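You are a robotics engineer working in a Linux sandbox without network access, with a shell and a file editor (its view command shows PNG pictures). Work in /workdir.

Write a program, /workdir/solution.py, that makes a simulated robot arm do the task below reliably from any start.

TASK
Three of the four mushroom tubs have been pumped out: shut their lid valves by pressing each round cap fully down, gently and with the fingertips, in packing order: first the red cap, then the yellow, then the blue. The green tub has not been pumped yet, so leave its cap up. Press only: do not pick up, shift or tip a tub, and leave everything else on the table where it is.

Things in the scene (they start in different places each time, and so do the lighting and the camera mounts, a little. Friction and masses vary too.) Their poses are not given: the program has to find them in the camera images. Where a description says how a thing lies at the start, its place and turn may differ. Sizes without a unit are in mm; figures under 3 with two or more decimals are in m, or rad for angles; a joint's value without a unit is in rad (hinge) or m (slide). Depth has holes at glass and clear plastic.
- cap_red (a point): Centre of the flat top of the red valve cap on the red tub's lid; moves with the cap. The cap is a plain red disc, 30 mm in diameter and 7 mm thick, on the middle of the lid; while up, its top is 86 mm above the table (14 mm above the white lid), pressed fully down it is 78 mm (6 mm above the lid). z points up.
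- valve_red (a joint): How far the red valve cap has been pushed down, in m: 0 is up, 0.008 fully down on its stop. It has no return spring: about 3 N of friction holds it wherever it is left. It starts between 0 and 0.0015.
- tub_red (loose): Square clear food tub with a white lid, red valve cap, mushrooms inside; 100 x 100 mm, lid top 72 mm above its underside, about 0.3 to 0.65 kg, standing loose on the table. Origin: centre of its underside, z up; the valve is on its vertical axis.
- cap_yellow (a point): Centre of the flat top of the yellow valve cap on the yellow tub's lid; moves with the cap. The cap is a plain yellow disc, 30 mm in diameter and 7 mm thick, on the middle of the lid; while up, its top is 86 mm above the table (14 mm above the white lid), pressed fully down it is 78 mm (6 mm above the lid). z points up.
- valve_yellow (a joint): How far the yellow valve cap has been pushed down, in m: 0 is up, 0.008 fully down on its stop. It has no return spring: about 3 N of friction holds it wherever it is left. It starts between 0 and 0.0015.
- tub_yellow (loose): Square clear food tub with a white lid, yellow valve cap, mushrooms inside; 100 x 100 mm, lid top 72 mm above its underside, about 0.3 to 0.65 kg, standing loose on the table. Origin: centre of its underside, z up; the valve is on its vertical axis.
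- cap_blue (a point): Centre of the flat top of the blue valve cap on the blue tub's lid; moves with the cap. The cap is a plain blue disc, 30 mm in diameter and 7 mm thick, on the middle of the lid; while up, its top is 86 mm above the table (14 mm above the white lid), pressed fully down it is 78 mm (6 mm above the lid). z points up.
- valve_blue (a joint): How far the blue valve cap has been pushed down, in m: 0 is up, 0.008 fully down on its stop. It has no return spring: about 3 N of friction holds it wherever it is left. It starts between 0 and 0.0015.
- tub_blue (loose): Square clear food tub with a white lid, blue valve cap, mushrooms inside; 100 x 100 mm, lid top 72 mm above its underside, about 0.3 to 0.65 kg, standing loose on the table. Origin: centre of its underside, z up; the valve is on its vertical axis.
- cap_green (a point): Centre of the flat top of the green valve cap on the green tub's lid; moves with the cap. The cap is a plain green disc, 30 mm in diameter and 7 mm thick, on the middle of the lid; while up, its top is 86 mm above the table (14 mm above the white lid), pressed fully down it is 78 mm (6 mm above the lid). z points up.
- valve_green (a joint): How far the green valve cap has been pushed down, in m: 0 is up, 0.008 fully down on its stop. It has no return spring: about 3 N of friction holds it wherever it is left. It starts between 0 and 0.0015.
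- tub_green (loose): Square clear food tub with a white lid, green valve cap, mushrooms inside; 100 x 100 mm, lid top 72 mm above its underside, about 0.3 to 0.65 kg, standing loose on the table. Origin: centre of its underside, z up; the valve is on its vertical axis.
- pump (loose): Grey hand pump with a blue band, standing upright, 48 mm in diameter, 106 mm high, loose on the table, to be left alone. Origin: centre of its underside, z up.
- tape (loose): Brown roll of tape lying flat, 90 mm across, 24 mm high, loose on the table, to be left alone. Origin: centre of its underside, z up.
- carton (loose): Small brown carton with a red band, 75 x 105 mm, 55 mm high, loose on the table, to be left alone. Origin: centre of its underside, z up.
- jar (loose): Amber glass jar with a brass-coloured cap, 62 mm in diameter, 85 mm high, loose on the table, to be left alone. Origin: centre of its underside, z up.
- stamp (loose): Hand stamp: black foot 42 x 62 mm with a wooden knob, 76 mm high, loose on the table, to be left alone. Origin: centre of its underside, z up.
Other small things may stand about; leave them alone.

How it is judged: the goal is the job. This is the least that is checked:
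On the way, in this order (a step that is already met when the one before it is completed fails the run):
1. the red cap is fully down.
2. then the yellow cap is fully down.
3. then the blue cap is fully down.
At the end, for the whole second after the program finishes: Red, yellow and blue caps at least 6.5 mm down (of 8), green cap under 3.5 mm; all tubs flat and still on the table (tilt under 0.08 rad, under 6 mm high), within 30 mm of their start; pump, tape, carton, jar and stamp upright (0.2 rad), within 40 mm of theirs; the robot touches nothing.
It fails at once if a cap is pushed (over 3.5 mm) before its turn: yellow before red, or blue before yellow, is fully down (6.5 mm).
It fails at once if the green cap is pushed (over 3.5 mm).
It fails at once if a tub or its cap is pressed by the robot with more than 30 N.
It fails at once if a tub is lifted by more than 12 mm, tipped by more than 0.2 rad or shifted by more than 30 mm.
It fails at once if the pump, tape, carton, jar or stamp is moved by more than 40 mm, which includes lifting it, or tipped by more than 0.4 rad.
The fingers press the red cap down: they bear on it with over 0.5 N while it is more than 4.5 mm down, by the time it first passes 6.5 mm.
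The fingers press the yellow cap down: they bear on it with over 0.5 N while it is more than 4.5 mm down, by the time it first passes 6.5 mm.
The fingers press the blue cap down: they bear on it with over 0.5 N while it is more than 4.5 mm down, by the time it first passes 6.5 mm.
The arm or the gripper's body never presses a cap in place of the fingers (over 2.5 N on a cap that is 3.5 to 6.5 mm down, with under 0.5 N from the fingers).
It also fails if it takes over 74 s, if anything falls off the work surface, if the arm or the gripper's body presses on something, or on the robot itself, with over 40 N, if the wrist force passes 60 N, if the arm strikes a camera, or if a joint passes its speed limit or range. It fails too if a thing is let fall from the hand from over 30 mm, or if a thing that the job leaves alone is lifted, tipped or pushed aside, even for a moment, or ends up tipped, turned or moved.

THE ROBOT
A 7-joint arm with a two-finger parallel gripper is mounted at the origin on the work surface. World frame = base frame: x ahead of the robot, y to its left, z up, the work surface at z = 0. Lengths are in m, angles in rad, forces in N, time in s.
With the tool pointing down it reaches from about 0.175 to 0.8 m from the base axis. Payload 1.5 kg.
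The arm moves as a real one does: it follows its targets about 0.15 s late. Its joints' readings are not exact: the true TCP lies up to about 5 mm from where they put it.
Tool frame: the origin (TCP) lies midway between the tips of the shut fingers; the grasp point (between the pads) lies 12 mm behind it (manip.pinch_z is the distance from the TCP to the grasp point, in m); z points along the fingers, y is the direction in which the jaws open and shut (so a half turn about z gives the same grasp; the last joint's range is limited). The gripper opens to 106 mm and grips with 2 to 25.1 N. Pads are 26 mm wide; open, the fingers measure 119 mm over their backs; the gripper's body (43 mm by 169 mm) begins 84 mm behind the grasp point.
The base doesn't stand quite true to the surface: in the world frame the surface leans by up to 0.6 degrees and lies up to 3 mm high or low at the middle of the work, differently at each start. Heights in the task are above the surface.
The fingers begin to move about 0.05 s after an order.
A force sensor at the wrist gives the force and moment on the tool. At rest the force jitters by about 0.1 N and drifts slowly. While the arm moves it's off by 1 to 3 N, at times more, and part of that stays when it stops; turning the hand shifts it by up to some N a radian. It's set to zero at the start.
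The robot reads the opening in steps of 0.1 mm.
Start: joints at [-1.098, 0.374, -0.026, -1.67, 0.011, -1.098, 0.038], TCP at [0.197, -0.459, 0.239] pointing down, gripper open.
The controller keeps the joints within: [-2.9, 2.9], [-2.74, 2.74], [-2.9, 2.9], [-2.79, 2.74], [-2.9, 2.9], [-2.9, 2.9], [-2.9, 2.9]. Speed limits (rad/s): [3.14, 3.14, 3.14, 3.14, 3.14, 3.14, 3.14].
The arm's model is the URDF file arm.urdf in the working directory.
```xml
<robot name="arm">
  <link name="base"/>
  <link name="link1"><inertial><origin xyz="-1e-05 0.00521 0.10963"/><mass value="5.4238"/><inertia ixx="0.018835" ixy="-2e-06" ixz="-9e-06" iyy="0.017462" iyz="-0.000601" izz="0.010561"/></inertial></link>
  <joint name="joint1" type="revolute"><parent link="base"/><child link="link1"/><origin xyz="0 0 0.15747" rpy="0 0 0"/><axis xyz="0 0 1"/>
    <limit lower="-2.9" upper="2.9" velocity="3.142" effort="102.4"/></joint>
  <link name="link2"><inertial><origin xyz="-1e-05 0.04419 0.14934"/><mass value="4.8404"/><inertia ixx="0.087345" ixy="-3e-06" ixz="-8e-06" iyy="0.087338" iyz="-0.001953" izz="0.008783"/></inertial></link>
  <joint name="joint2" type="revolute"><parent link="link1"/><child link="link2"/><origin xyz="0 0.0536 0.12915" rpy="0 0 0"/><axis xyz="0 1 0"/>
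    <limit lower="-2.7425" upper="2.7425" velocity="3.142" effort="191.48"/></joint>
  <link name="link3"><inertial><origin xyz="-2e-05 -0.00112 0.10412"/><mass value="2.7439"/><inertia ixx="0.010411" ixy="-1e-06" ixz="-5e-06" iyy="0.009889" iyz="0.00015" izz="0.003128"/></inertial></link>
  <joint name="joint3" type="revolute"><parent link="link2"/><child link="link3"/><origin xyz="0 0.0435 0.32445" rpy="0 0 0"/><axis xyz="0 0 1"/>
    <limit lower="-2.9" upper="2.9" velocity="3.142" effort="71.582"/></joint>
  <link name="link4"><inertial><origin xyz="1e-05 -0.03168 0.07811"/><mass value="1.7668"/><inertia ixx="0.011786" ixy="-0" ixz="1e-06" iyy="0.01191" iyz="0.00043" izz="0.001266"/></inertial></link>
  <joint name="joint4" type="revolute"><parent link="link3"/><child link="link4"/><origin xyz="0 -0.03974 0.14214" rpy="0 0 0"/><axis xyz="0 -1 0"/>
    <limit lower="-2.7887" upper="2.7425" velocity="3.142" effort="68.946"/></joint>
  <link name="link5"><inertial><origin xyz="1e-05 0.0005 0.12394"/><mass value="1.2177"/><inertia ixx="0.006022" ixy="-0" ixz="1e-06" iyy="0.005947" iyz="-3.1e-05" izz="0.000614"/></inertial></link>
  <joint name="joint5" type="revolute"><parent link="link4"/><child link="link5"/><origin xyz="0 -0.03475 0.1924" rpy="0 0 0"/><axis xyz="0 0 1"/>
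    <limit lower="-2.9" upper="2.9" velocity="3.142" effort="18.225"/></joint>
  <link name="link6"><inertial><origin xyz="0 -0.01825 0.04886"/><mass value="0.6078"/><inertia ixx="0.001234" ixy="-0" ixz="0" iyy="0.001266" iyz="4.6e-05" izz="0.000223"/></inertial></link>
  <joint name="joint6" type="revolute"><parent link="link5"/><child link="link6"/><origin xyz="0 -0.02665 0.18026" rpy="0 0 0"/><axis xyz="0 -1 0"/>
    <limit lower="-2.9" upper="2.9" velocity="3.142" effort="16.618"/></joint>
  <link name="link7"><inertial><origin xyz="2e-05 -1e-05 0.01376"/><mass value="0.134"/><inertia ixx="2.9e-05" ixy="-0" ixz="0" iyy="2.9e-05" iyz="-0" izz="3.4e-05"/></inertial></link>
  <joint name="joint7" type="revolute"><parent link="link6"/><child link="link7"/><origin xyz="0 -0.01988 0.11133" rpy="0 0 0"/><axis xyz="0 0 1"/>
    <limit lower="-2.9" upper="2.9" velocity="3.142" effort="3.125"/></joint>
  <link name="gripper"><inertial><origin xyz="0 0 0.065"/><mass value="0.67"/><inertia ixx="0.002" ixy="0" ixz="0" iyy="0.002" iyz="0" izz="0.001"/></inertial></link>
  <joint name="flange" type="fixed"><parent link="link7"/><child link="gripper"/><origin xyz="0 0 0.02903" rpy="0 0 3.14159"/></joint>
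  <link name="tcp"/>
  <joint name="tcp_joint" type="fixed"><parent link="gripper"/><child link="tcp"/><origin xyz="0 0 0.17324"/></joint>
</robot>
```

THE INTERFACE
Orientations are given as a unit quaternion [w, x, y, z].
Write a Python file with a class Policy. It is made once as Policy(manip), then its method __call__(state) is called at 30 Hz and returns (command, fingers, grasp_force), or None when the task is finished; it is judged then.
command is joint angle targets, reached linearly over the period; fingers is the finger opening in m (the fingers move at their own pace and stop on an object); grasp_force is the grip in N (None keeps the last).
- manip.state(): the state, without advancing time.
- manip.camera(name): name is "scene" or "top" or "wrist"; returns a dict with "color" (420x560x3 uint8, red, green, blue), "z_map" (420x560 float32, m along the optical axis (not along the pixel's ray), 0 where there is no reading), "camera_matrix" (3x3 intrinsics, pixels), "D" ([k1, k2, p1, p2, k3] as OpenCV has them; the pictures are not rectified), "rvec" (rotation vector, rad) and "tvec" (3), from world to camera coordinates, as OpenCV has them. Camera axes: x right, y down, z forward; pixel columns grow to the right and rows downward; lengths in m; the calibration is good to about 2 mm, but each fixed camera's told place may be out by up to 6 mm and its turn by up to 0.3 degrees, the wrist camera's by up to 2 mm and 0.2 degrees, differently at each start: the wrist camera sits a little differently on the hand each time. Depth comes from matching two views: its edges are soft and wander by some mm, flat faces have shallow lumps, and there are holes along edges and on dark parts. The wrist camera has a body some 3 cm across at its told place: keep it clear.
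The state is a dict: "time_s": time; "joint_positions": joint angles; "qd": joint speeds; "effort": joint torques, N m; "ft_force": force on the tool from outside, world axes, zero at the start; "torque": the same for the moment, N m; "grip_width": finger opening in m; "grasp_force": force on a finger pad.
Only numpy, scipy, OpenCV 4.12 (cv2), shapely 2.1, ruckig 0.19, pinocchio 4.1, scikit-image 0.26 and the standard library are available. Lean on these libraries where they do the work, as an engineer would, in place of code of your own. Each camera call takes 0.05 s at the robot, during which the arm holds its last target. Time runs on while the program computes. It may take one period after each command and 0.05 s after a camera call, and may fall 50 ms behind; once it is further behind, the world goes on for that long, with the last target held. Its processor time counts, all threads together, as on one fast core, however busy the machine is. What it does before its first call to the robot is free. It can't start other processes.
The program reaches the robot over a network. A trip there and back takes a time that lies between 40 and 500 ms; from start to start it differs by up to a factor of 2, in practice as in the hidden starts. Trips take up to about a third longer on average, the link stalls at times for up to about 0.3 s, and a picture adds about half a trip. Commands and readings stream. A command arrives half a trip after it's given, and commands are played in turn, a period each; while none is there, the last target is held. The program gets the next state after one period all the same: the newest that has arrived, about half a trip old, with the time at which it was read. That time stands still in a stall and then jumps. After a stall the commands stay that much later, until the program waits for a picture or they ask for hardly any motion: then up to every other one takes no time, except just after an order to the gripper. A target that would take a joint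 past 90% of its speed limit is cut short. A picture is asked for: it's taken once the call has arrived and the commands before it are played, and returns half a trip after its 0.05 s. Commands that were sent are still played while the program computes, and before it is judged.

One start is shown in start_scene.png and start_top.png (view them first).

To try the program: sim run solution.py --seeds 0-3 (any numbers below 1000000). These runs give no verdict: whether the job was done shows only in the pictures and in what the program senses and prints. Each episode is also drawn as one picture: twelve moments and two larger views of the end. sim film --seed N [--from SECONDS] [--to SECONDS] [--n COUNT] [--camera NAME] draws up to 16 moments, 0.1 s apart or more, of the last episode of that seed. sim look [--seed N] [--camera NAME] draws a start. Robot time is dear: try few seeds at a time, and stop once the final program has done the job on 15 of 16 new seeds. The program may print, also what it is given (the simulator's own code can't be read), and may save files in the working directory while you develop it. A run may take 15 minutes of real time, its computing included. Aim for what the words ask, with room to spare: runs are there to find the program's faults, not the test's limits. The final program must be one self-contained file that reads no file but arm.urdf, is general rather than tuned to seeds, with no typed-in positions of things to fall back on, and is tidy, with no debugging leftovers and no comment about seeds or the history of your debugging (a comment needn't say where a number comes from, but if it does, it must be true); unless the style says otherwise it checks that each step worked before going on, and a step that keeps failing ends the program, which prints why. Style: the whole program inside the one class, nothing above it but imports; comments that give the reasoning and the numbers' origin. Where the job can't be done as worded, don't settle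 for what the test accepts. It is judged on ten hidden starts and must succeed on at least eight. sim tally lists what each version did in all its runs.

View /workdir/start_scene.png

View /workdir/start_top.png

```bash
cd /workdir; ls -la; sim --help; sim run --help; cat arm.urdf | head -50; nproc
```

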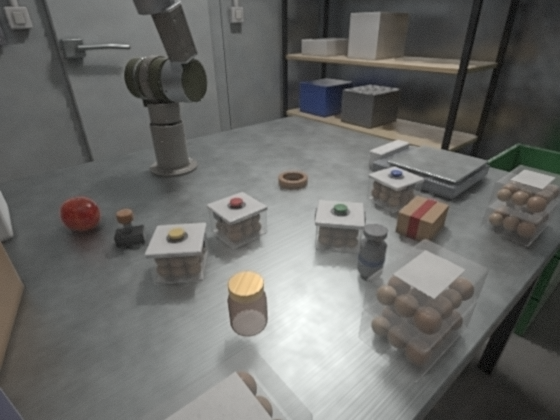

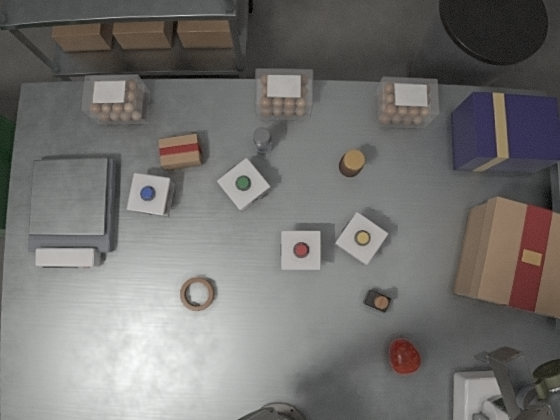

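```text
total 604
drwxr-xr-x  3 agent agent   4096 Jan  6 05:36 .
drwxr-xr-x 23 root  root    4096 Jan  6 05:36 ..
-rw-r--r--  1 agent agent   3473 Jan  1  1970 arm.urdf
drwxr-xr-x  2 agent agent   4096 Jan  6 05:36 pics
-rw-r--r--  1 agent agent 297588 Jan  1  1970 start_scene.png
-rw-r--r--  1 agent agent 301700 Jan  1  1970 start_top.png
usage: sim [-h] {run,look,film,tally} ...

positional arguments:
  {run,look,film,tally}

options:
  -h, --help            show this help message and exit
usage: sim run [-h] [--seeds SEEDS] [--film] program

positional arguments:
  program

options:
  -h, --help     show this help message and exit
  --seeds SEEDS
  --film
<robot name="arm">
  <link name="base"/>
  <link name="link1"><inertial><origin xyz="-1e-05 0.00521 0.10963"/><mass value="5.4238"/><inertia ixx="0.018835" ixy="-2e-06" ixz="-9e-06" iyy="0.017462" iyz="-0.000601" izz="0.010561"/></inertial></link>
  <joint name="joint1" type="revolute"><parent link="base"/><child link="link1"/><origin xyz="0 0 0.15747" rpy="0 0 0"/><axis xyz="0 0 1"/>
    <limit lower="-2.9" upper="2.9" velocity="3.142" effort="102.4"/></joint>
  <link name="link2"><inertial><origin xyz="-1e-05 0.04419 0.14934"/><mass value="4.8404"/><inertia ixx="0.087345" ixy="-3e-06" ixz="-8e-06" iyy="0.087338" iyz="-0.001953" izz="0.008783"/></inertial></link>
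  <joint name="joint2" type="revolute"><parent link="link1"/><child link="link2"/><origin xyz="0 0.0536 0.12915" rpy="0 0 0"/><axis xyz="0 1 0"/>
    <limit lower="-2.7425" upper="2.7425" velocity="3.142" effort="191.48"/></joint>
  <link name="link3"><inertial><origin xyz="-2e-05 -0.00112 0.10412"/><mass value="2.7439"/><inertia ixx="0.010411" ixy="-1e-06" ixz="-5e-06" iyy="0.009889" iyz="0.00015" izz="0.003128"/></inertial></link>
  <joint name="joint3" type="revolute"><parent link="link2"/><child link="link3"/><origin xyz="0 0.0435 0.32445" rpy="0 0 0"/><axis xyz="0 0 1"/>
    <limit lower="-2.9" upper="2.9" velocity="3.142" effort="71.582"/></joint>
  <link name="link4"><inertial><origin xyz="1e-05 -0.03168 0.07811"/><mass value="1.7668"/><inertia ixx="0.011786" ixy="-0" ixz="1e-06" iyy="0.01191" iyz="0.00043" izz="0.001266"/></inertial></link>
  <joint name="joint4" type="revolute"><parent link="link3"/><child link="link4"/><origin xyz="0 -0.03974 0.14214" rpy="0 0 0"/><axis xyz="0 -1 0"/>
    <limit lower="-2.7887" upper="2.7425" velocity="3.142" effort="68.946"/></joint>
  <link name="link5"><inertial><origin xyz="1e-05 0.0005 0.12394"/><mass value="1.2177"/><inertia ixx="0.006022" ixy="-0" ixz="1e-06" iyy="0.005947" iyz="-3.1e-05" izz="0.000614"/></inertial></link>
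  <joint name="joint5" type="revolute"><parent link="link4"/><child link="link5"/><origin xyz="0 -0.03475 0.1924" rpy="0 0 0"/><axis xyz="0 0 1"/>
    <limit lower="-2.9" upper="2.9" velocity="3.142" effort="18.225"/></joint>
  <link name="link6"><inertial><origin xyz="0 -0.01825 0.04886"/><mass value="0.6078"/><inertia ixx="0.001234" ixy="-0" ixz="0" iyy="0.001266" iyz="4.6e-05" izz="0.000223"/></inertial></link>
  <joint name="joint6" type="revolute"><parent link="link5"/><child link="link6"/><origin xyz="0 -0.02665 0.18026" rpy="0 0 0"/><axis xyz="0 -1 0"/>
    <limit lower="-2.9" upper="2.9" velocity="3.142" effort="16.618"/></joint>
  <link name="link7"><inertial><origin xyz="2e-05 -1e-05 0.01376"/><mass value="0.134"/><inertia ixx="2.9e-05" ixy="-0" ixz="0" iyy="2.9e-05" iyz="-0" izz="3.4e-05"/></inertial></link>
  <joint name="joint7" type="revolute"><parent link="link6"/><child link="link7"/><origin xyz="0 -0.01988 0.11133" rpy="0 0 0"/><axis xyz="0 0 1"/>
    <limit lower="-2.9" upper="2.9" velocity="3.142" effort="3.125"/></joint>
  <link name="gripper"><inertial><origin xyz="0 0 0.065"/><mass value="0.67"/><inertia ixx="0.002" ixy="0" ixz="0" iyy="0.002" iyz="0" izz="0.001"/></inertial></link>
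  <joint name="flange" type="fixed"><parent link="link7"/><child link="gripper"/><origin xyz="0 0 0.02903" rpy="0 0 3.14159"/></joint>
  <link name="tcp"/>
  <joint name="tcp_joint" type="fixed"><parent link="gripper"/><child link="tcp"/><origin xyz="0 0 0.17324"/></joint>
</robot>4
```

```bash
cd /workdir; sim look --help; for s in 1 2 3; do sim look --seed $s; done; sim look --seed 1 --camera wrist; ls pics
cat > probe.py <<'E'
import numpy as np, pickle, time
class Policy:
    def __init__(s, m):
        s.m=m; s.n=0
    def __call__(s, st):
        if s.n==0:
            d={k:s.m.camera(k) for k in ('top','scene','wrist')}
            d['st']=st
            print(st, s.m.pinch_z, s.m.state()['time_s'])
            pickle.dump(d,open('data/p_%d.pkl'%int(time.time()*1000),'wb'))
        s.n+=1
        if s.n>3: return None
        return st['joint_positions'],0.1,None
E
mkdir -p data; sim run probe.py --seeds 0-3; ls data
```

```text
usage: sim look [-h] [--seed SEED] [--camera CAMERA]

options:
  -h, --help       show this help message and exit
  --seed SEED
  --camera CAMERA
picture: /workdir/pics/look_1.png
picture: /workdir/pics/look_2.png
picture: /workdir/pics/look_3.png
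picture: /workdir/pics/look_4.png
look_1.png
look_2.png
look_3.png
look_4.png
seed 0: ran (2.4 s)
  peaks (forces smoothed over 0.04 s; joint_speed as a share of its limit): {'wrist_N': 0.08, 'joint_speed': 0.0}
  printed:
    {'time_s': 0.0, 'joint_positions': array([-1.09758845,  0.3738211 , -0.02523301, -1.66968752,  0.01273172,
           -1.09870015,  0.0378114 ]), 'qd': array([-0.00581236, -0.00156609, -0.00496116,  0.0005287 , -0.00064021,
            0.00384952,  0.00091979]), 'effort': array([-1.74577032e-01, -2.57488153e+01, -1.64624445e+00,  1.06236888e+01,
           -6.53328877e-01,  7.44830226e-02,  3.64017194e-03]), 'ft_force': array([0., 0., 0.]), 'torque': array([-0.00225581, -0.00145914, -0.0033931 ]), 'grasp_force': 0.0, 'grip_width': 0.105975} 0.0115 0.8083
seed 1: ran (2.4 s)
  peaks (forces smoothed over 0.04 s; joint_speed as a share of its limit): {'wrist_N': 0.14, 'joint_speed': 0.01}
  printed:
    {'time_s': 0.0, 'joint_positions': array([-1.09772485,  0.373828  , -0.02534666, -1.67680408,  0.0126385 ,
           -1.09859392,  0.03780058]), 'qd': array([-0.00399088, -0.00049547,  0.00206757,  0.0016323 ,  0.00118998,
            0.00370353,  0.00147662]), 'effort': array([ 1.53249164e-01, -2.57689837e+01, -1.52059424e+00,  9.26668273e+00,
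           -6.17909837e-01,  4.79858934e-02,  3.56003558e-03]), 'ft_force': array([0., 0., 0.]), 'torque': array([ 0.00334834, -0.00766086,  0.00226654]), 'grasp_force': 0.0, 'grip_width': 0.105975} 0.0115 0.8083
seed 2: ran (2.44 s)
  peaks (forces smoothed over 0.04 s; joint_speed as a share of its limit): {'wrist_N': 0.08, 'joint_speed': 0.0}
  printed:
    {'time_s': 0.0, 'joint_positions': array([-1.09754255,  0.37382674, -0.02520912, -1.66968769,  0.01274426,
           -1.09868319,  0.03780354]), 'qd': array([-0.0008523 ,  0.00093928, -0.00040246, -0.00206503, -0.00025943,
            0.00081177,  0.00053071]), 'effort': array([-1.49927607e-01, -2.57375656e+01, -1.68259667e+00,  1.06258279e+01,
           -6.57833623e-01,  7.61266552e-02, -6.39919013e-04]), 'ft_force': array([0., 0., 0.]), 'torque': array([ 0.00084327,  0.00439939, -0.00239607]), 'grasp_force': 0.0, 'grip_width': 0.105975} 0.0115 0.8417
seed 3: ran (2.3 s)
  peaks (forces smoothed over 0.04 s; joint_speed as a share of its limit): {'wrist_N': 0.09, 'joint_speed': 0.0}
  printed:
    {'time_s': 0.0, 'joint_positions': array([-1.09750699,  0.37382584, -0.02512747, -1.66968808,  0.01278579,
           -1.09863202,  0.0378052 ]), 'qd': array([-0.00263532,  0.00165518, -0.00346351, -0.00108196, -0.00100261,
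           -0.00282046, -0.00043414]), 'effort': array([-2.17202138e-01, -2.59546886e+01, -1.78605385e+00,  1.05743573e+01,
           -6.67298408e-01,  5.78693142e-02,  4.57938981e-03]), 'ft_force': array([0., 0., 0.]), 'torque': array([-0.00222847, -0.00309797, -0.00473734]), 'grasp_force': 0.0, 'grip_width': 0.105975} 0.0115 0.7167
seed 0 drawn, picture: /workdir/pics/film_4_0.png
seed 1 drawn, picture: /workdir/pics/film_4_1.png
seed 2 drawn, picture: /workdir/pics/film_4_2.png
seed 3 drawn, picture: /workdir/pics/film_4_3.png
4 run
p_1799214120255.pkl
p_1799214120274.pkl
p_1799214120479.pkl
p_1799214121280.pkl
```

```bash
cd /workdir; cat > view.py <<'E'
import pickle,glob,cv2,numpy as np
np.set_printoptions(precision=4,suppress=True)
def cloud(c):
    v,u=np.mgrid[:420,:560]
    r=cv2.undistortPoints(np.stack([u,v],-1).reshape(-1,1,2).astype(np.float32),c['camera_matrix'],np.array(c['D'])).reshape(420,560,2)
    R=cv2.Rodrigues(np.array(c['rvec']))[0]
    P=np.dstack([r,np.ones((420,560))])*c['z_map'][...,None]
    return (P-c['tvec'])@R
if __name__=='__main__':
  rows=[]
  for f in sorted(glob.glob('data/p_*')):
    d=pickle.load(open(f,'rb'))
    for k in ('top','scene','wrist'):
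        c=d[k];R=cv2.Rodrigues(np.array(c['rvec']))[0]
        print(k,-R.T@c['tvec'],R[2],R[0],c['camera_matrix'].ravel()[[0,2,4,5]],c['D'])
    c=d['top'];P=cloud(c)
    h=cv2.applyColorMap(np.clip((P[...,2]+.02)/.27*255,0,255).astype(np.uint8),cv2.COLORMAP_TURBO);h[c['z_map']==0]=0
    rows.append(np.hstack([c['color'][...,::-1],h,d['wrist']['color'][...,::-1]]))
  cv2.imwrite('v.png',np.vstack(rows))
E
python3 view.py
```

View /workdir/v.png

```text
top [ 0.3993 -0.0027  1.2325] [ 0.1228  0.013  -0.9924] [ 0.0234 -0.9997 -0.0102] [450.6857 275.6848 450.6857 219.4881] [-0.1406  0.      0.      0.      0.    ]
scene [ 1.0564 -0.376   0.4459] [-0.6827  0.5026 -0.5304] [0.5916 0.8062 0.0026] [330.0178 275.3585 330.0178 208.2225] [-0.0209  0.      0.      0.      0.    ]
wrist [ 0.2062 -0.5274  0.3918] [-0.0955  0.2258 -0.9695] [-0.9189 -0.3945 -0.0014] [321.7408 277.5827 321.7408 211.9023] [-0.0022  0.      0.      0.      0.    ]
top [0.3963 0.0091 1.2347] [ 0.1448 -0.0178 -0.9893] [ 0.0144 -0.9997  0.0201] [450.6857 275.6848 450.6857 219.4881] [-0.1406  0.      0.      0.      0.    ]
scene [ 1.0608 -0.3623  0.4409] [-0.6974  0.4885 -0.5245] [ 0.5806  0.8141 -0.0138] [330.0178 275.3585 330.0178 208.2225] [-0.0209  0.      0.      0.      0.    ]
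wrist [ 0.2061 -0.5274  0.3918] [-0.0955  0.2258 -0.9695] [-0.9189 -0.3944 -0.0013] [321.7408 277.5827 321.7408 211.9023] [-0.0022  0.      0.      0.      0.    ]
top [0.3973 0.0014 1.2313] [ 0.1394  0.0002 -0.9902] [-0.02   -0.9998 -0.003 ] [450.6857 275.6848 450.6857 219.4881] [-0.1406  0.      0.      0.      0.    ]
scene [ 1.0485 -0.3866  0.4149] [-0.6862  0.5467 -0.4799] [0.6219 0.7831 0.0029] [330.0178 275.3585 330.0178 208.2225] [-0.0209  0.      0.      0.      0.    ]
wrist [ 0.2049 -0.5253  0.3889] [-0.0986  0.232  -0.9677] [-0.919  -0.3942 -0.0009] [321.7408 277.5827 321.7408 211.9023] [-0.0022  0.      0.      0.      0.    ]
top [ 0.4048 -0.0166  1.2117] [ 0.1385  0.0026 -0.9904] [-0.0073 -1.     -0.0037] [450.6857 275.6848 450.6857 219.4881] [-0.1406  0.      0.      0.      0.    ]
scene [ 1.0424 -0.368   0.4579] [-0.6791  0.5088 -0.5292] [0.5958 0.8031 0.0075] [330.0178 275.3585 330.0178 208.2225] [-0.0209  0.      0.      0.      0.    ]
wrist [ 0.2061 -0.5274  0.3918] [-0.0955  0.2258 -0.9695] [-0.9189 -0.3944 -0.0013] [321.7408 277.5827 321.7408 211.9023] [-0.0022  0.      0.      0.      0.    ]
```

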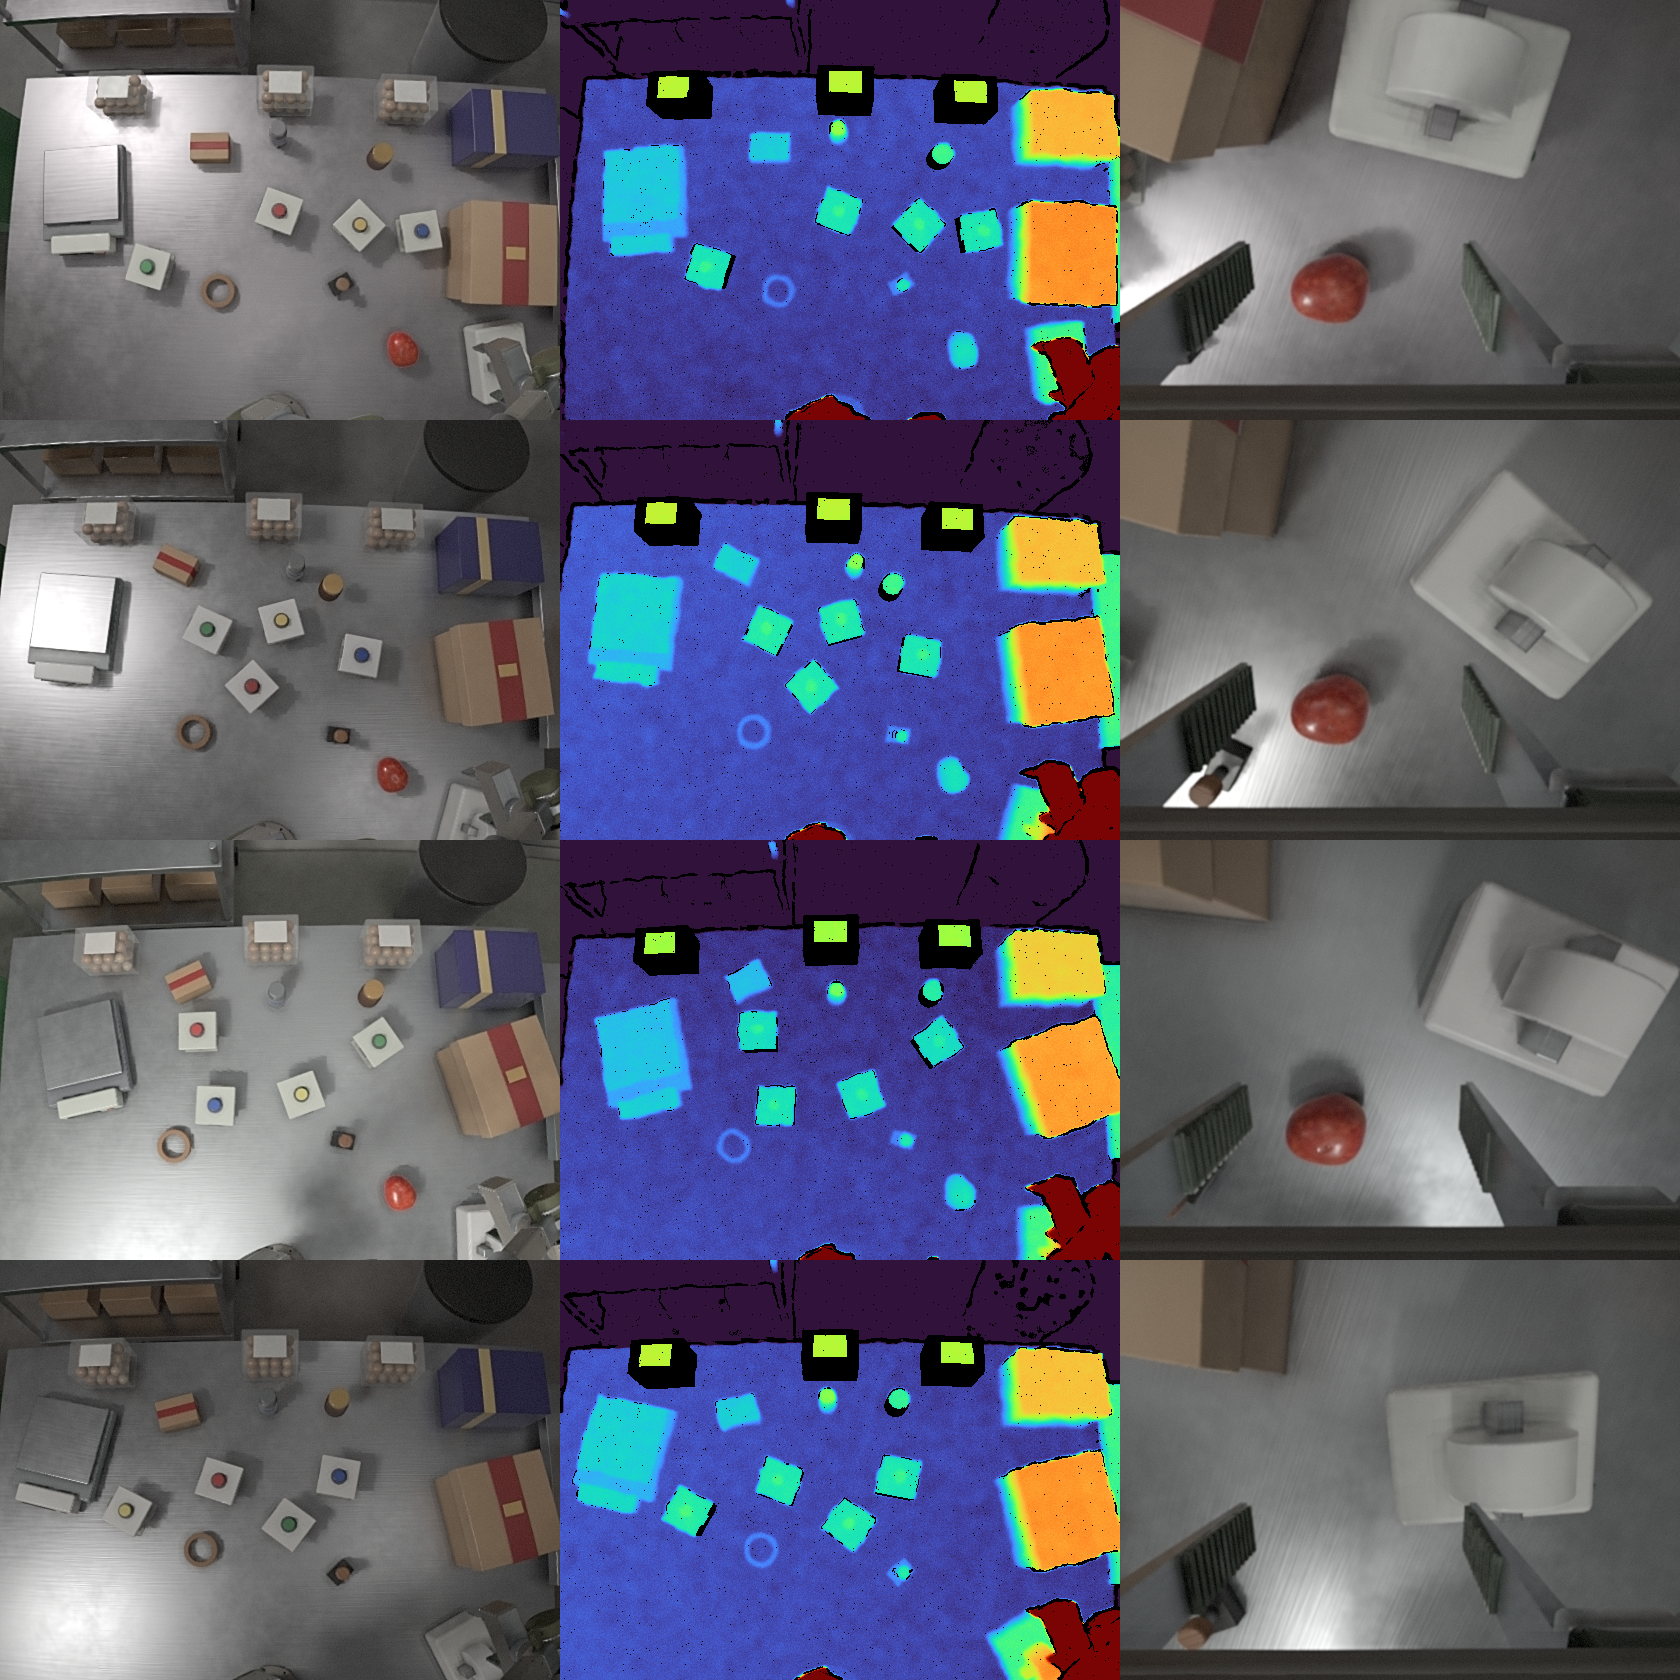

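```bash
cd /workdir; cat > solution.py <<'E'
import cv2
import numpy as np
import pinocchio as pin
import ruckig
from scipy import ndimage
from skimage.feature import peak_local_max


class Policy:
    """Shuts the red, yellow and blue valves, in that order, with the tips of the shut fingers."""

    class Failure(Exception):
        """A step that cannot be made to work; its text says why."""

    DT = 1 / 30
    ORDER = ("red", "yellow", "blue")
    HUES = {"red": 0.0, "yellow": 48.0, "green": 135.0, "blue": 222.0}
    LID_HEIGHT = 0.072
    CAP_RADIUS = 0.015
    CAP_UP = 0.014
    CAP_DOWN = 0.006
    BODY_HALF = np.array([0.0215, 0.0845])
    BODY_ABOVE_TCP = 0.096
    TRIES = 3

    def __init__(self, manip):
        cv2.setNumThreads(1)
        self.manip = manip
        self.model = pin.buildModelFromUrdf("arm.urdf")
        self.data = self.model.createData()
        self.tcp = self.model.getFrameId("tcp")
        self.rays = {}
        self.steps = self.job()

    def __call__(self, state):
        self.state = state
        q = next(self.steps, None)
        return None if q is None else (q, 0.0, 10.0)

    def job(self):
        self.q = np.array(self.state["joint_positions"])
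        start = self.forward(self.q)
        self.pose = np.append(start.translation, np.arctan2(start.rotation[1, 0], start.rotation[0, 0]))
        print(self.pose, start.rotation)
        yield self.q

    def forward(self, q):
        pin.framesForwardKinematics(self.model, self.data, np.asarray(q))
        return self.data.oMf[self.tcp].copy()

    def picture(self, name):
        shot = self.manip.camera(name)
        depth = shot["z_map"]
        if name not in self.rays:
            rows, cols = np.indices(depth.shape, dtype=np.float32)
            flat = cv2.undistortPoints(np.dstack([cols, rows]).reshape(-1, 1, 2),
                                       np.asarray(shot["camera_matrix"]), np.asarray(shot["D"]))
            self.rays[name] = np.dstack([flat.reshape(*depth.shape, 2), np.ones_like(depth)])
        rotation = cv2.Rodrigues(np.asarray(shot["rvec"], float))[0]
        eye = -rotation.T @ np.ravel(shot["tvec"])
        rays = self.rays[name] @ rotation
        points = eye + rays * np.where(depth > 0, depth, np.nan)[..., None]
        return shot["color"].astype(np.float32), points, eye, rays

    @staticmethod
    def fit_plane(points, bands):
        basis = np.column_stack([points[:, :2], np.ones(len(points))])
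        plane = np.array([0.0, 0.0, np.median(points[:, 2])])
        for band in bands:
            near = np.abs(basis @ plane - points[:, 2]) < band
            plane = np.linalg.lstsq(basis[near], points[near, 2], rcond=None)[0]
        return plane

    def survey(self):
        colour, points, _, _ = self.picture("top")
        seen = (points[..., 2] > -0.03) & (np.hypot(points[..., 0], points[..., 1]) < 0.95)
        colour, points = colour[seen], points[seen]
        table = self.fit_plane(points[points[:, 2] < 0.03][::10], (0.015, 0.008, 0.005))
        height = points[:, 2] - points[:, :2] @ table[:2] - table[2]
        level = np.zeros(seen.shape, np.uint8)
        level[seen] = (height > self.LID_HEIGHT - 0.015) & (height < self.LID_HEIGHT + 0.025)
        level = cv2.morphologyEx(level, cv2.MORPH_CLOSE, np.ones((3, 3), np.uint8))
        inset = cv2.distanceTransform(ndimage.binary_fill_holes(level).astype(np.uint8), cv2.DIST_L2, 5)
        rows, cols = np.nonzero(seen)
        print('table',table)
        for row, col in peak_local_max(inset, min_distance=12, threshold_abs=8):
            xy = np.median(points[np.hypot(rows - row, cols - col) < 4, :2], axis=0)
            r = np.linalg.norm(points[:, :2] - xy, axis=1)
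            ring=(r>0.026)&(r<0.042)
            white=np.median(colour[ring],0); c=np.median(colour[r<0.010],0)
            hsv=cv2.cvtColor((c/white).reshape(1,1,3),cv2.COLOR_RGB2HSV).ravel()
            print(inset[row,col],xy,white,c,hsv,np.median(height[ring]).round(4),np.std(height[ring]).round(4),np.median(height[r<.01]).round(4))
        print('tall',np.percentile(points[(points[:,0]>.35)&(points[:,0]<.6)&(points[:,1]<-.4),2],[50,99,100]))
E
cat > off.py <<'E'
import pickle,glob,numpy as np,time
from solution import Policy
np.set_printoptions(precision=3,suppress=True)
for f in sorted(glob.glob('data/p_*')):
    d=pickle.load(open(f,'rb'))
    class M:
        def camera(s,n): return d[n]
    p=Policy(M());t=time.time();p.survey();print(time.time()-t)
p(d['st']); T=p.forward(p.q); _,_,e,_=p.picture('wrist');print(T.actInv(e))
E
python3 off.py
```

View /workdir/pics/film_4_0.png

```text
table [ 0.01  -0.001 -0.006]
18.975197 [ 0.534 -0.202] [166. 165. 157.] [169. 150. 101.] [42.552  0.368  1.018] 0.0723 0.0028 0.0858
18.575197 [ 0.52 -0.36] [162. 162. 154.] [ 69.  80. 112.] [226.48    0.414   0.727] 0.0725 0.0137 0.0818
18.378298 [0.563 0.007] [174. 174. 166.] [149.  80.  79.] [357.559   0.463   0.856] 0.0719 0.0024 0.0845
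18.181398 [0.411 0.338] [178. 178. 170.] [ 95. 137. 100.] [133.866   0.307   0.77 ] 0.0724 0.0069 0.0852
12.0 [ 0.205 -0.325] [104.5  75.   70. ] [94. 64. 59.] [11.093  0.063  0.9  ] 0.0628 0.2636 0.6157
9.7876 [ 0.724 -0.263] [113. 108. 108.] [128. 106.  72.] [40.527  0.411  1.133] 0.0007 0.0274 0.0851
9.3938 [0.651 0.57 ] [209. 204. 205.] [209.  204.5 206. ] [209.854   0.005   1.005] 0.0547 0.0024 0.0559
9.390699 [ 0.131 -0.537] [130.5 128.5 125.5] [146. 145. 140.] [104.91    0.011   1.128] 0.0367 0.0451 0.0879
9.196899 [0.632 0.497] [212. 207. 209.] [213.5 208.  209.5] [31.243  0.005  1.007] 0.0545 0.0024 0.0563
tall [0.175 0.182 0.185]
0.24762701988220215
table [ 0.005  0.007 -0.001]
18.575197 [ 0.613 -0.025] [158. 155. 152.] [157. 142.  95.] [47.38   0.371  0.994] 0.0727 0.0025 0.0854
18.378298 [ 0.525 -0.23 ] [148. 146. 144.] [ 54.5  64.  101.5] [227.503   0.478   0.705] 0.0724 0.0024 0.0833
18.199997 [0.446 0.049] [154. 152. 150.] [119.5  61.5  61. ] [359.667   0.479   0.776] 0.0723 0.0026 0.0836
18.178297 [0.586 0.164] [162. 160. 157.] [ 77. 109.  81.] [131.833   0.302   0.681] 0.0729 0.0024 0.0831
13.590698 [ 0.151 -0.516] [127. 125. 123.] [139. 137. 135.] [210.482   0.003   1.098] 0.0838 0.0763 0.0889
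11.984499 [ 0.209 -0.322] [106.  67.  62.] [77.5 68.5 62. ] [175.388   0.285   1.022] 0.0651 0.2586 0.611
9.7876 [ 0.715 -0.158] [95. 93. 90.] [129. 105.  71.] [35.867  0.419  1.358] 0.0008 0.0269 0.085
8.7876 [0.47  0.553] [162.  161.  159.5] [182. 180. 177.] [36.223  0.012  1.123] 0.0541 0.021 0.0594
8.7876 [0.467 0.492] [135. 136. 134.] [178. 176. 173.] [6.711 0.021 1.319] 0.0398 0.0241 0.0591
tall [0.172 0.179 0.184]
0.16049766540527344
table [-0.01   0.004  0.001]
18.984497 [0.642 0.206] [191. 192. 182.] [182.  93.  91.] [357.999   0.492   0.953] 0.0713 0.0026 0.0837
18.590698 [ 0.469 -0.059] [194. 196. 184.] [204. 196. 134.] [50.433  0.307  1.052] 0.072 0.0025 0.0837
17.787598 [0.445 0.159] [198. 200. 190.] [ 97. 117. 175.] [226.766   0.468   0.921] 0.072 0.0024 0.0833
17.575197 [ 0.603 -0.27 ] [184.5 187.  176. ] [105. 145. 109.] [134.604   0.266   0.775] 0.0725 0.0025 0.0829
13.999998 [ 0.132 -0.503] [141. 140. 137.] [190. 188. 183.] [36.203  0.009  1.348] 0.0751 0.0758 0.0902
11.996899 [ 0.21 -0.31] [128.  81.  70.] [78. 76. 71.] [191.264   0.399   1.014] 0.0618 0.2596 0.6264
9.390699 [0.468 0.452] [140. 140. 137.] [199. 201. 190.] [77.545  0.034  1.436] 0.0407 0.0237 0.0584
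9.196899 [ 0.739 -0.259] [137. 136. 134.] [160. 130.  90.] [34.367  0.425  1.168] 0.0013 0.0263 0.0854
8.196899 [0.45  0.527] [163.5 166.  158.5] [198. 200. 189.] [40.011  0.015  1.211] 0.0513 0.0213 0.0582
tall [0.169 0.176 0.18 ]
0.17190265655517578
table [-0.001  0.007  0.001]
19.378298 [ 0.568 -0.172] [137. 135. 132.] [ 53.  65. 101.] [224.992   0.494   0.765] 0.0726 0.0025 0.0837
18.975197 [ 0.45  -0.046] [139. 137. 133.] [63. 93. 67.] [133.437   0.332   0.679] 0.0717 0.0024 0.0861
18.393797 [0.484 0.367] [154. 152. 147.] [153.  143.5  99. ] [50.733  0.322  0.994] 0.0736 0.0052 0.0867
17.787598 [0.56  0.128] [144. 142. 138.] [119.  59.  58.] [359.3     0.497   0.826] 0.0725 0.0025 0.0821
14.387598 [ 0.146 -0.445] [97. 96. 93.] [111. 110. 106.] [74.915  0.005  1.146] 0.0863 0.1063 0.0911
9.3938 [ 0.773 -0.181] [92. 90. 88.] [113.  95.  63.] [39.775  0.417  1.228] 0.0002 0.0246 0.083
8.5938 [0.531 0.644] [134. 134. 133.] [156. 154. 150.] [35.37   0.031  1.164] 0.0521 0.0176 0.0592
tall [0.173 0.18  0.184]
0.18826937675476074
[ 0.198 -0.459  0.238 -1.165] [[ 0.395 -0.919  0.002]
 [-0.919 -0.395  0.001]
 [-0.001 -0.002 -1.   ]]
[ 0.066  0.02  -0.153]
```

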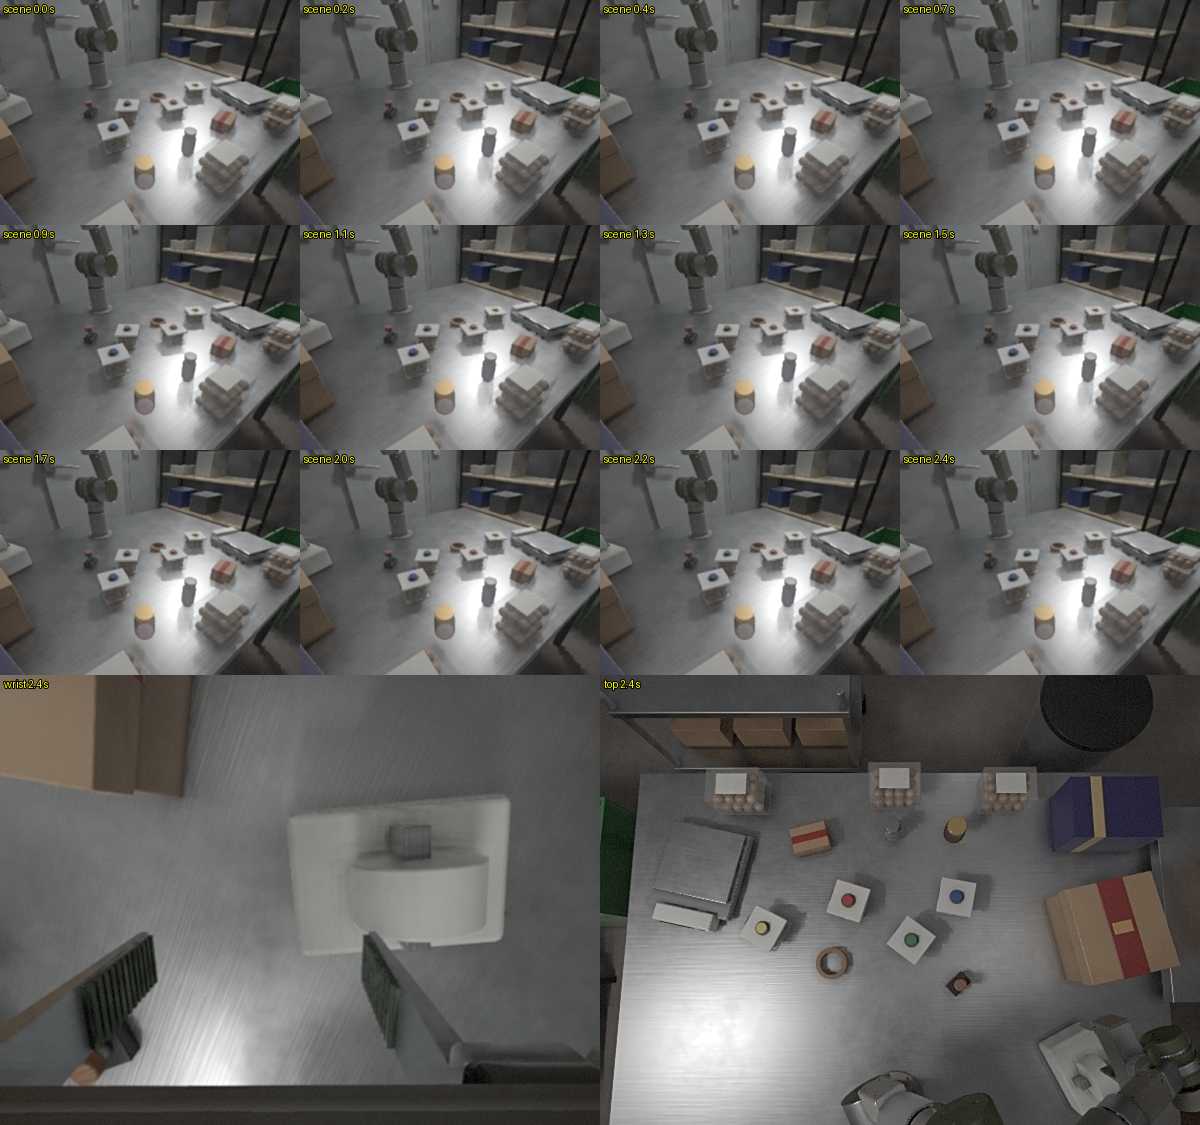

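```bash
cd /workdir; cat > solution.py <<'E'
import cv2
import numpy as np
import pinocchio as pin
import ruckig
from scipy import ndimage
from scipy.spatial import cKDTree
from skimage.feature import peak_local_max


class Policy:
    """Shuts the red, yellow and blue valves, in that order, with the tips of the shut fingers."""

    class Failure(Exception):
        """A step that cannot be made to work; its text says why."""

    DT = 1 / 30
    ORDER = ("red", "yellow", "blue")
    HUES = {"red": 0.0, "yellow": 48.0, "green": 133.0, "blue": 226.0}
    HUE_TOLERANCE = 22.0
    LID_HEIGHT = 0.072
    CAP_RADIUS = 0.015
    CAP_UP = 0.014
    CAP_DOWN = 0.006
    BODY_HALF = np.array([0.0215, 0.0845])
    BODY_ABOVE_TCP = 0.096
    TRIES = 3
    VIEW_HEIGHT = 0.065
    VIEW_BACK = 0.02
    STOP_FORCE = 8.0

    def __init__(self, manip):
        cv2.setNumThreads(1)
        self.manip = manip
        self.model = pin.buildModelFromUrdf("arm.urdf")
        self.data = self.model.createData()
        self.tcp = self.model.getFrameId("tcp")
        self.rays = {}
        self.steps = self.job()

    def __call__(self, state):
        self.state = state
        q = next(self.steps, None)
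        return None if q is None else (q, 0.0, 10.0)

    def job(self):
        self.q = np.array(self.state["joint_positions"])
        start = self.forward(self.q)
        self.pose = np.append(start.translation, np.arctan2(start.rotation[1, 0], start.rotation[0, 0]))
        try:
            lids = self.survey()
            for name in self.ORDER:
                yield from self.shut_valve(name, lids[name])
            print("Done: the red, yellow and blue valves are shut.")
        except self.Failure as why:
            print(f"Stopped: {why}")
        yield from self.hold(0.3)

    def shut_valve(self, name, lid):
        yaw = self.choose_yaw(lid)
        view = np.append(lid + [-self.VIEW_BACK * np.cos(yaw), -self.VIEW_BACK * np.sin(yaw), self.VIEW_HEIGHT], yaw)
        yield from self.travel(view)
        lid2, proud = yield from self.inspect(name, lid)
        print(name, self.state['time_s'], lid, lid2 - lid, proud)
        lid = lid2
        yield from self.press(lid, yaw)
        yield from self.move(view)
        lid2, proud = yield from self.inspect(name, lid)
        print('  after', self.state['time_s'], lid2 - lid, proud)

    def press(self, lid, yaw):
        above = np.append(lid + [0, 0, self.CAP_UP + 0.008], yaw)
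        yield from self.move(above, 0.1)
        yield from self.hold(0.8)
        forces = []
        for _ in range(6):
            forces.append(self.state["ft_force"][2])
            yield self.q
        zero = np.mean(forces)
        while self.state["ft_force"][2] - zero < self.STOP_FORCE and self.pose[2] > lid[2] - 0.004:
            yield self.command(self.pose - [0, 0, 0.002 * self.DT, 0])
        yield from self.hold(0.8)
        yield from self.move(above, 0.05)

    # ---- motion

    def forward(self, q):
        pin.framesForwardKinematics(self.model, self.data, np.asarray(q))
        return self.data.oMf[self.tcp].copy()

    def command(self, pose):
        c, s = np.cos(pose[3]), np.sin(pose[3])
        rotation = np.array([[c, s, 0], [s, -c, 0], [0, 0, -1]])
        free = [0, 1, 3, 4, 5, 6]
        q = self.q.copy()
        for _ in range(20):
            now = self.forward(q)
            error = np.append(pose[:3] - now.translation, pin.log3(rotation @ now.rotation.T))
            if np.linalg.norm(error) < 1e-6:
                break
            jacobian = pin.computeFrameJacobian(self.model, self.data, q, self.tcp, pin.LOCAL_WORLD_ALIGNED)
            q[free] += np.linalg.lstsq(jacobian[:, free], error, rcond=None)[0]
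        if np.linalg.norm(error) > 1e-4 or np.abs(q).max() > 2.7 or np.abs(q - self.q).max() > 2.5 * self.DT:
            raise self.Failure(f"the arm cannot safely reach {np.round(pose, 3)}")
        self.q, self.pose = q, np.array(pose)
        return q

    def hold(self, seconds):
        for _ in range(round(seconds / self.DT)):
            yield self.q

    def move(self, goal, speed=0.3):
        start, span = self.pose, goal - self.pose
        rate = 1 / max(np.linalg.norm(span[:3]) / speed, abs(span[3]) / 1.0, 1e-3)
        request = ruckig.InputParameter(1)
        request.current_position, request.target_position = [0.0], [1.0]
        request.max_velocity, request.max_acceleration, request.max_jerk = [rate], [3 * rate], [20 * rate]
        path = ruckig.Trajectory(1)
        ruckig.Ruckig(1).calculate(request, path)
        for t in np.arange(self.DT, path.duration + self.DT, self.DT):
            yield self.command(start + span * path.at_time(min(t, path.duration))[0][0])

    def travel(self, goal):
        route = cKDTree(np.linspace(self.pose[:2], goal[:2], 40))
        near = route.query(self.obstacles[:, :2])[0] < 0.12
        z = max(self.pose[2], goal[2], self.obstacles[near, 2].max(initial=0.0) + 0.04)
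        print('travel z', z)
        for corner in (self.pose, goal):
            yield from self.move(np.array([corner[0], corner[1], z, corner[3]]))
        yield from self.move(goal)

    def choose_yaw(self, lid):
        radial = np.arctan2(lid[1], lid[0])
        body = lid[2] + self.CAP_DOWN + self.BODY_ABOVE_TCP
        offsets = self.obstacles[self.obstacles[:, 2] > body - 0.05, :2] - lid[:2]
        offsets = offsets[np.linalg.norm(offsets, axis=1) < 0.2]

        def clearance(yaw):
            c, s = np.cos(yaw), np.sin(yaw)
            outside = np.abs(offsets @ [[c, s], [s, -c]]) - self.BODY_HALF
            return np.linalg.norm(outside.clip(min=0), axis=1).min(initial=0.05)

        turn = max(np.radians(np.arange(-90, 91, 10)), key=lambda t: clearance(radial + t) - 0.002 * abs(t))
        print('turn', turn, clearance(radial + turn))
        if clearance(radial + turn) < 0.012:
            raise self.Failure("there is no room for the hand over the tub")
        return radial + turn

    # ---- vision

    def picture(self, name):
        shot = self.manip.camera(name)
        depth = shot["z_map"]
        if name not in self.rays:
            rows, cols = np.indices(depth.shape, dtype=np.float32)
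            flat = cv2.undistortPoints(np.dstack([cols, rows]).reshape(-1, 1, 2),
                                       np.asarray(shot["camera_matrix"]), np.asarray(shot["D"]))
            self.rays[name] = np.dstack([flat.reshape(*depth.shape, 2), np.ones_like(depth)])
        rotation = cv2.Rodrigues(np.asarray(shot["rvec"], float))[0]
        in_camera = self.rays[name] * np.where(depth > 0, depth, np.nan)[..., None]
        return shot["color"].astype(np.float32), (in_camera - np.ravel(shot["tvec"])) @ rotation

    @staticmethod
    def fit_plane(points, bands):
        basis = np.column_stack([points[:, :2], np.ones(len(points))])
        plane = np.array([0.0, 0.0, np.median(points[:, 2])])
        for band in bands:
            near = np.abs(basis @ plane - points[:, 2]) < band
            plane = np.linalg.lstsq(basis[near], points[near, 2], rcond=None)[0]
        return plane

    def has_colour(self, name, colour, white):
        hsv = cv2.cvtColor((colour / white).astype(np.float32).reshape(-1, 1, 3), cv2.COLOR_RGB2HSV).reshape(colour.shape)
        off = np.abs((hsv[..., 0] - self.HUES[name] + 180) % 360 - 180)
        return (off < self.HUE_TOLERANCE) & (hsv[..., 1] > 0.15)

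    def survey(self):
        lids = {}
        for _ in range(self.TRIES):
            colour, points = self.picture("top")
            points[np.hypot(points[..., 0], points[..., 1]) > 0.95] = np.nan
            lids.update(self.find_lids(colour, points))
            missing = [name for name in self.ORDER if name not in lids]
            if not missing:
                self.obstacles = self.find_obstacles(points)
                return lids
        raise self.Failure(f"the top camera shows no tub with a {' or '.join(missing)} cap")

    def find_lids(self, colour, points):
        table = self.fit_plane(points[np.abs(points[..., 2]) < 0.03][::10], (0.015, 0.008, 0.005))
        over_lid = points[..., 2] - points[..., :2] @ table[:2] - table[2] - self.LID_HEIGHT
        level = ndimage.binary_fill_holes(ndimage.binary_closing((over_lid > -0.012) & (over_lid < self.CAP_UP + 0.012)))
        inset = cv2.distanceTransform(level.astype(np.uint8), cv2.DIST_L2, 5)
        lids = {}
        for row, col in peak_local_max(inset, min_distance=12, threshold_abs=12, exclude_border=25):
            window = np.s_[row - 25:row + 26, col - 25:col + 26]
            xy = np.nanmedian(points[row - 4:row + 5, col - 4:col + 5, :2], axis=(0, 1))
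            radius = np.linalg.norm(points[window][..., :2] - xy, axis=-1)
            cap, ring = radius < 0.010, (radius > 0.026) & (radius < 0.042)
            if not cap.any() or not ring.any() or np.mean(np.abs(over_lid[window][ring]) < 0.007) < 0.7:
                continue
            tint, white = np.median(colour[window][cap], axis=0), np.median(colour[window][ring], axis=0)
            for name in self.HUES:
                if self.has_colour(name, tint, white):
                    lids.setdefault(name, np.append(xy, np.median(points[window][ring, 2])))
        return lids

    def find_obstacles(self, points):
        tip = self.forward(self.q).translation
        joints = np.array([frame.translation for frame in self.data.oMi] + [tip])
        skeleton = cKDTree(np.linspace(joints[:-1], joints[1:], 8).reshape(-1, 3))
        arm = points[..., 2] > tip[2] - 0.02
        arm[arm] = skeleton.query(points[arm])[0] < 0.15
        arm |= np.hypot(points[..., 0], points[..., 1]) < 0.15
        return points[(points[..., 2] > self.LID_HEIGHT) & ~ndimage.binary_dilation(arm, iterations=6)]

    def inspect(self, name, lid):
        for _ in range(self.TRIES):
            yield from self.hold(0.4)
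            found = self.measure_cap(name, lid, *self.picture("wrist"))
            if found is not None:
                return found
        raise self.Failure(f"the wrist camera does not find the {name} cap")

    def measure_cap(self, name, lid, colour, points):
        near = (np.linalg.norm(points[..., :2] - lid[:2], axis=-1) < 0.06) & (np.abs(points[..., 2] - lid[2]) < 0.035)
        colour, points = colour[near], points[near]
        if len(points) < 3000:
            return None
        tinted = np.zeros(near.shape, bool)
        tinted[near] = self.has_colour(name, colour, np.median(colour, axis=0))
        labels = ndimage.label(tinted)[0][near]
        if not labels.any():
            return None
        cap = points[labels == np.bincount(labels[labels > 0]).argmax()]
        if len(cap) < 300:
            return None
        xy, axes, _ = cv2.fitEllipse(cv2.convexHull((1000 * cap[:, :2]).astype(np.float32)))
        xy, axes = np.array(xy) / 1000, np.array(axes) / 1000
        radius = np.linalg.norm(points[:, :2] - xy, axis=1)
        top, ring = points[radius < 0.009], points[(radius > 0.026) & (radius < 0.042)]
        print('   axes', axes, xy - cap[:, :2].mean(0), len(cap), len(top), len(ring))
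        if np.abs(axes - 2 * self.CAP_RADIUS).max() > 0.008 or len(top) < 100 or len(ring) < 1000:
            return None
        z = self.fit_plane(ring, (0.005, 0.003)) @ np.append(xy, 1)
        return np.append(xy, z), np.median(top[:, 2]) - z
E
cat > wrap.txt <<'E'


import pickle, time
np.set_printoptions(precision=4, suppress=True)
Base = Policy
class Spy:
    def __init__(s, m): s.m = m; s.shots = []
    def camera(s, n):
        c = s.m.camera(n); s.shots.append((n, c)); return c
    def __getattr__(s, k): return getattr(s.m, k)
class Policy(Base):
    def __init__(s, m):
        super().__init__(Spy(m)); s.log = []
    def __call__(s, st):
        r = super().__call__(st)
        s.log.append(np.r_[st['time_s'], s.pose, s.forward(st['joint_positions']).translation, st['ft_force'], st['grip_width'], st['torque']])
        if r is None:
            f = 'data/r_%d.pkl' % int(time.time() * 1000); print(f)
            pickle.dump((np.array(s.log), s.manip.shots), open(f, 'wb'))
        return r
E
cat solution.py wrap.txt > dev.py; sim run dev.py --seeds 2-3; python3 -c "import matplotlib"
```

```text
seed 2: ran (52.88 s)
  peaks (forces smoothed over 0.04 s; joint_speed as a share of its limit): {'wrist_N': 10.65, 'joint_speed': 0.26}
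  printed:
    turn 0.0 0.05
    travel z 0.2383404608509275
       axes [0.0337 0.0342] [-0.0026  0.0007] 1706 538 5706
    red 3.9833 [0.4465 0.0495 0.0738] [-0.0147  0.0006 -0.0036] 0.012828858159456114
       axes [0.0317 0.0321] [-0.001   0.0002] 1548 507 5819
      after 17.95 [ 0.0017 -0.0003  0.    ] 0.00531798682571967
    turn 0.0 0.05
    travel z 0.13933792783142773
       axes [0.0343 0.0353] [-0.0025  0.0011] 1823 542 5926
    yellow 20.075 [ 0.6128 -0.0246  0.0743] [-0.0079  0.0036 -0.0049] 0.013436851721267143
       axes [0.0325 0.0327] [-0.001   0.0004] 1629 507 6015
      after 34.2667 [ 0.0017 -0.0006 -0.    ] 0.005486608411098506
    turn 0.0 0.05
    travel z 0.13933792783142776
       axes [0.033  0.0342] [-0.0018  0.0017] 1740 543 6097
    blue 36.675 [ 0.5254 -0.2332  0.0719] [-0.0053  0.0027 -0.0041] 0.012779235612115497
       axes [0.0318 0.0322] [-0.0007  0.0007] 1597 507 6183
      after 50.775 [ 0.001 -0.001 -0.   ] 0.005574516102379384
    Done: the red, yellow and blue valves are shut.
    data/r_1799215102959.pkl
seed 3: ran (55.61 s, 0.05 s of it while the program computed)
  peaks (forces smoothed over 0.04 s; joint_speed as a share of its limit): {'wrist_N': 9.69, 'joint_speed': 0.24}
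  printed:
    turn 0.0 0.05
    travel z 0.23833521254748144
       axes [0.0336 0.0344] [-0.0022  0.0011] 1779 558 6257
    red 4.0833 [0.5633 0.0069 0.0716] [-0.0019  0.0063 -0.0028] 0.01313755534301661
       axes [0.0316 0.0323] [-0.0009  0.0003] 1625 528 6447
      after 18.5833 [ 0.0016 -0.0006  0.    ] 0.005267192876338839
    turn 0.0 0.05
    travel z 0.1369193718185224
       axes [0.0335 0.0347] [-0.0018  0.0018] 1771 553 6017
    yellow 20.675 [ 0.5341 -0.2019  0.0719] [-0.0031  0.0065 -0.0041] 0.013882102456619944
       axes [0.0318 0.0319] [-0.0007  0.0007] 1576 515 6175
      after 35.2333 [ 0.0015 -0.001   0.    ] 0.005463811764870569
    turn -0.6981317007977318 0.05
    travel z 0.21253615783484256
       axes [0.0332 0.0345] [0.0003 0.0023] 1760 548 6297
    blue 38.85 [ 0.5198 -0.3601  0.0722] [ 0.0025  0.0012 -0.0049] 0.012855700834573117
       axes [0.0315 0.0328] [0.0001 0.0009] 1619 523 6449
      after 53.5667 [-0.0002 -0.0015 -0.    ] 0.0052960762250934545
    Done: the red, yellow and blue valves are shut.
    data/r_1799215106140.pkl
seed 2 drawn, picture: /workdir/pics/film_6_2.png
seed 3 drawn, picture: /workdir/pics/film_6_3.png
2 run
Traceback (most recent call last):
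  File "<string>", line 1, in <module>
    import matplotlib
ModuleNotFoundError: No module named 'matplotlib'
```

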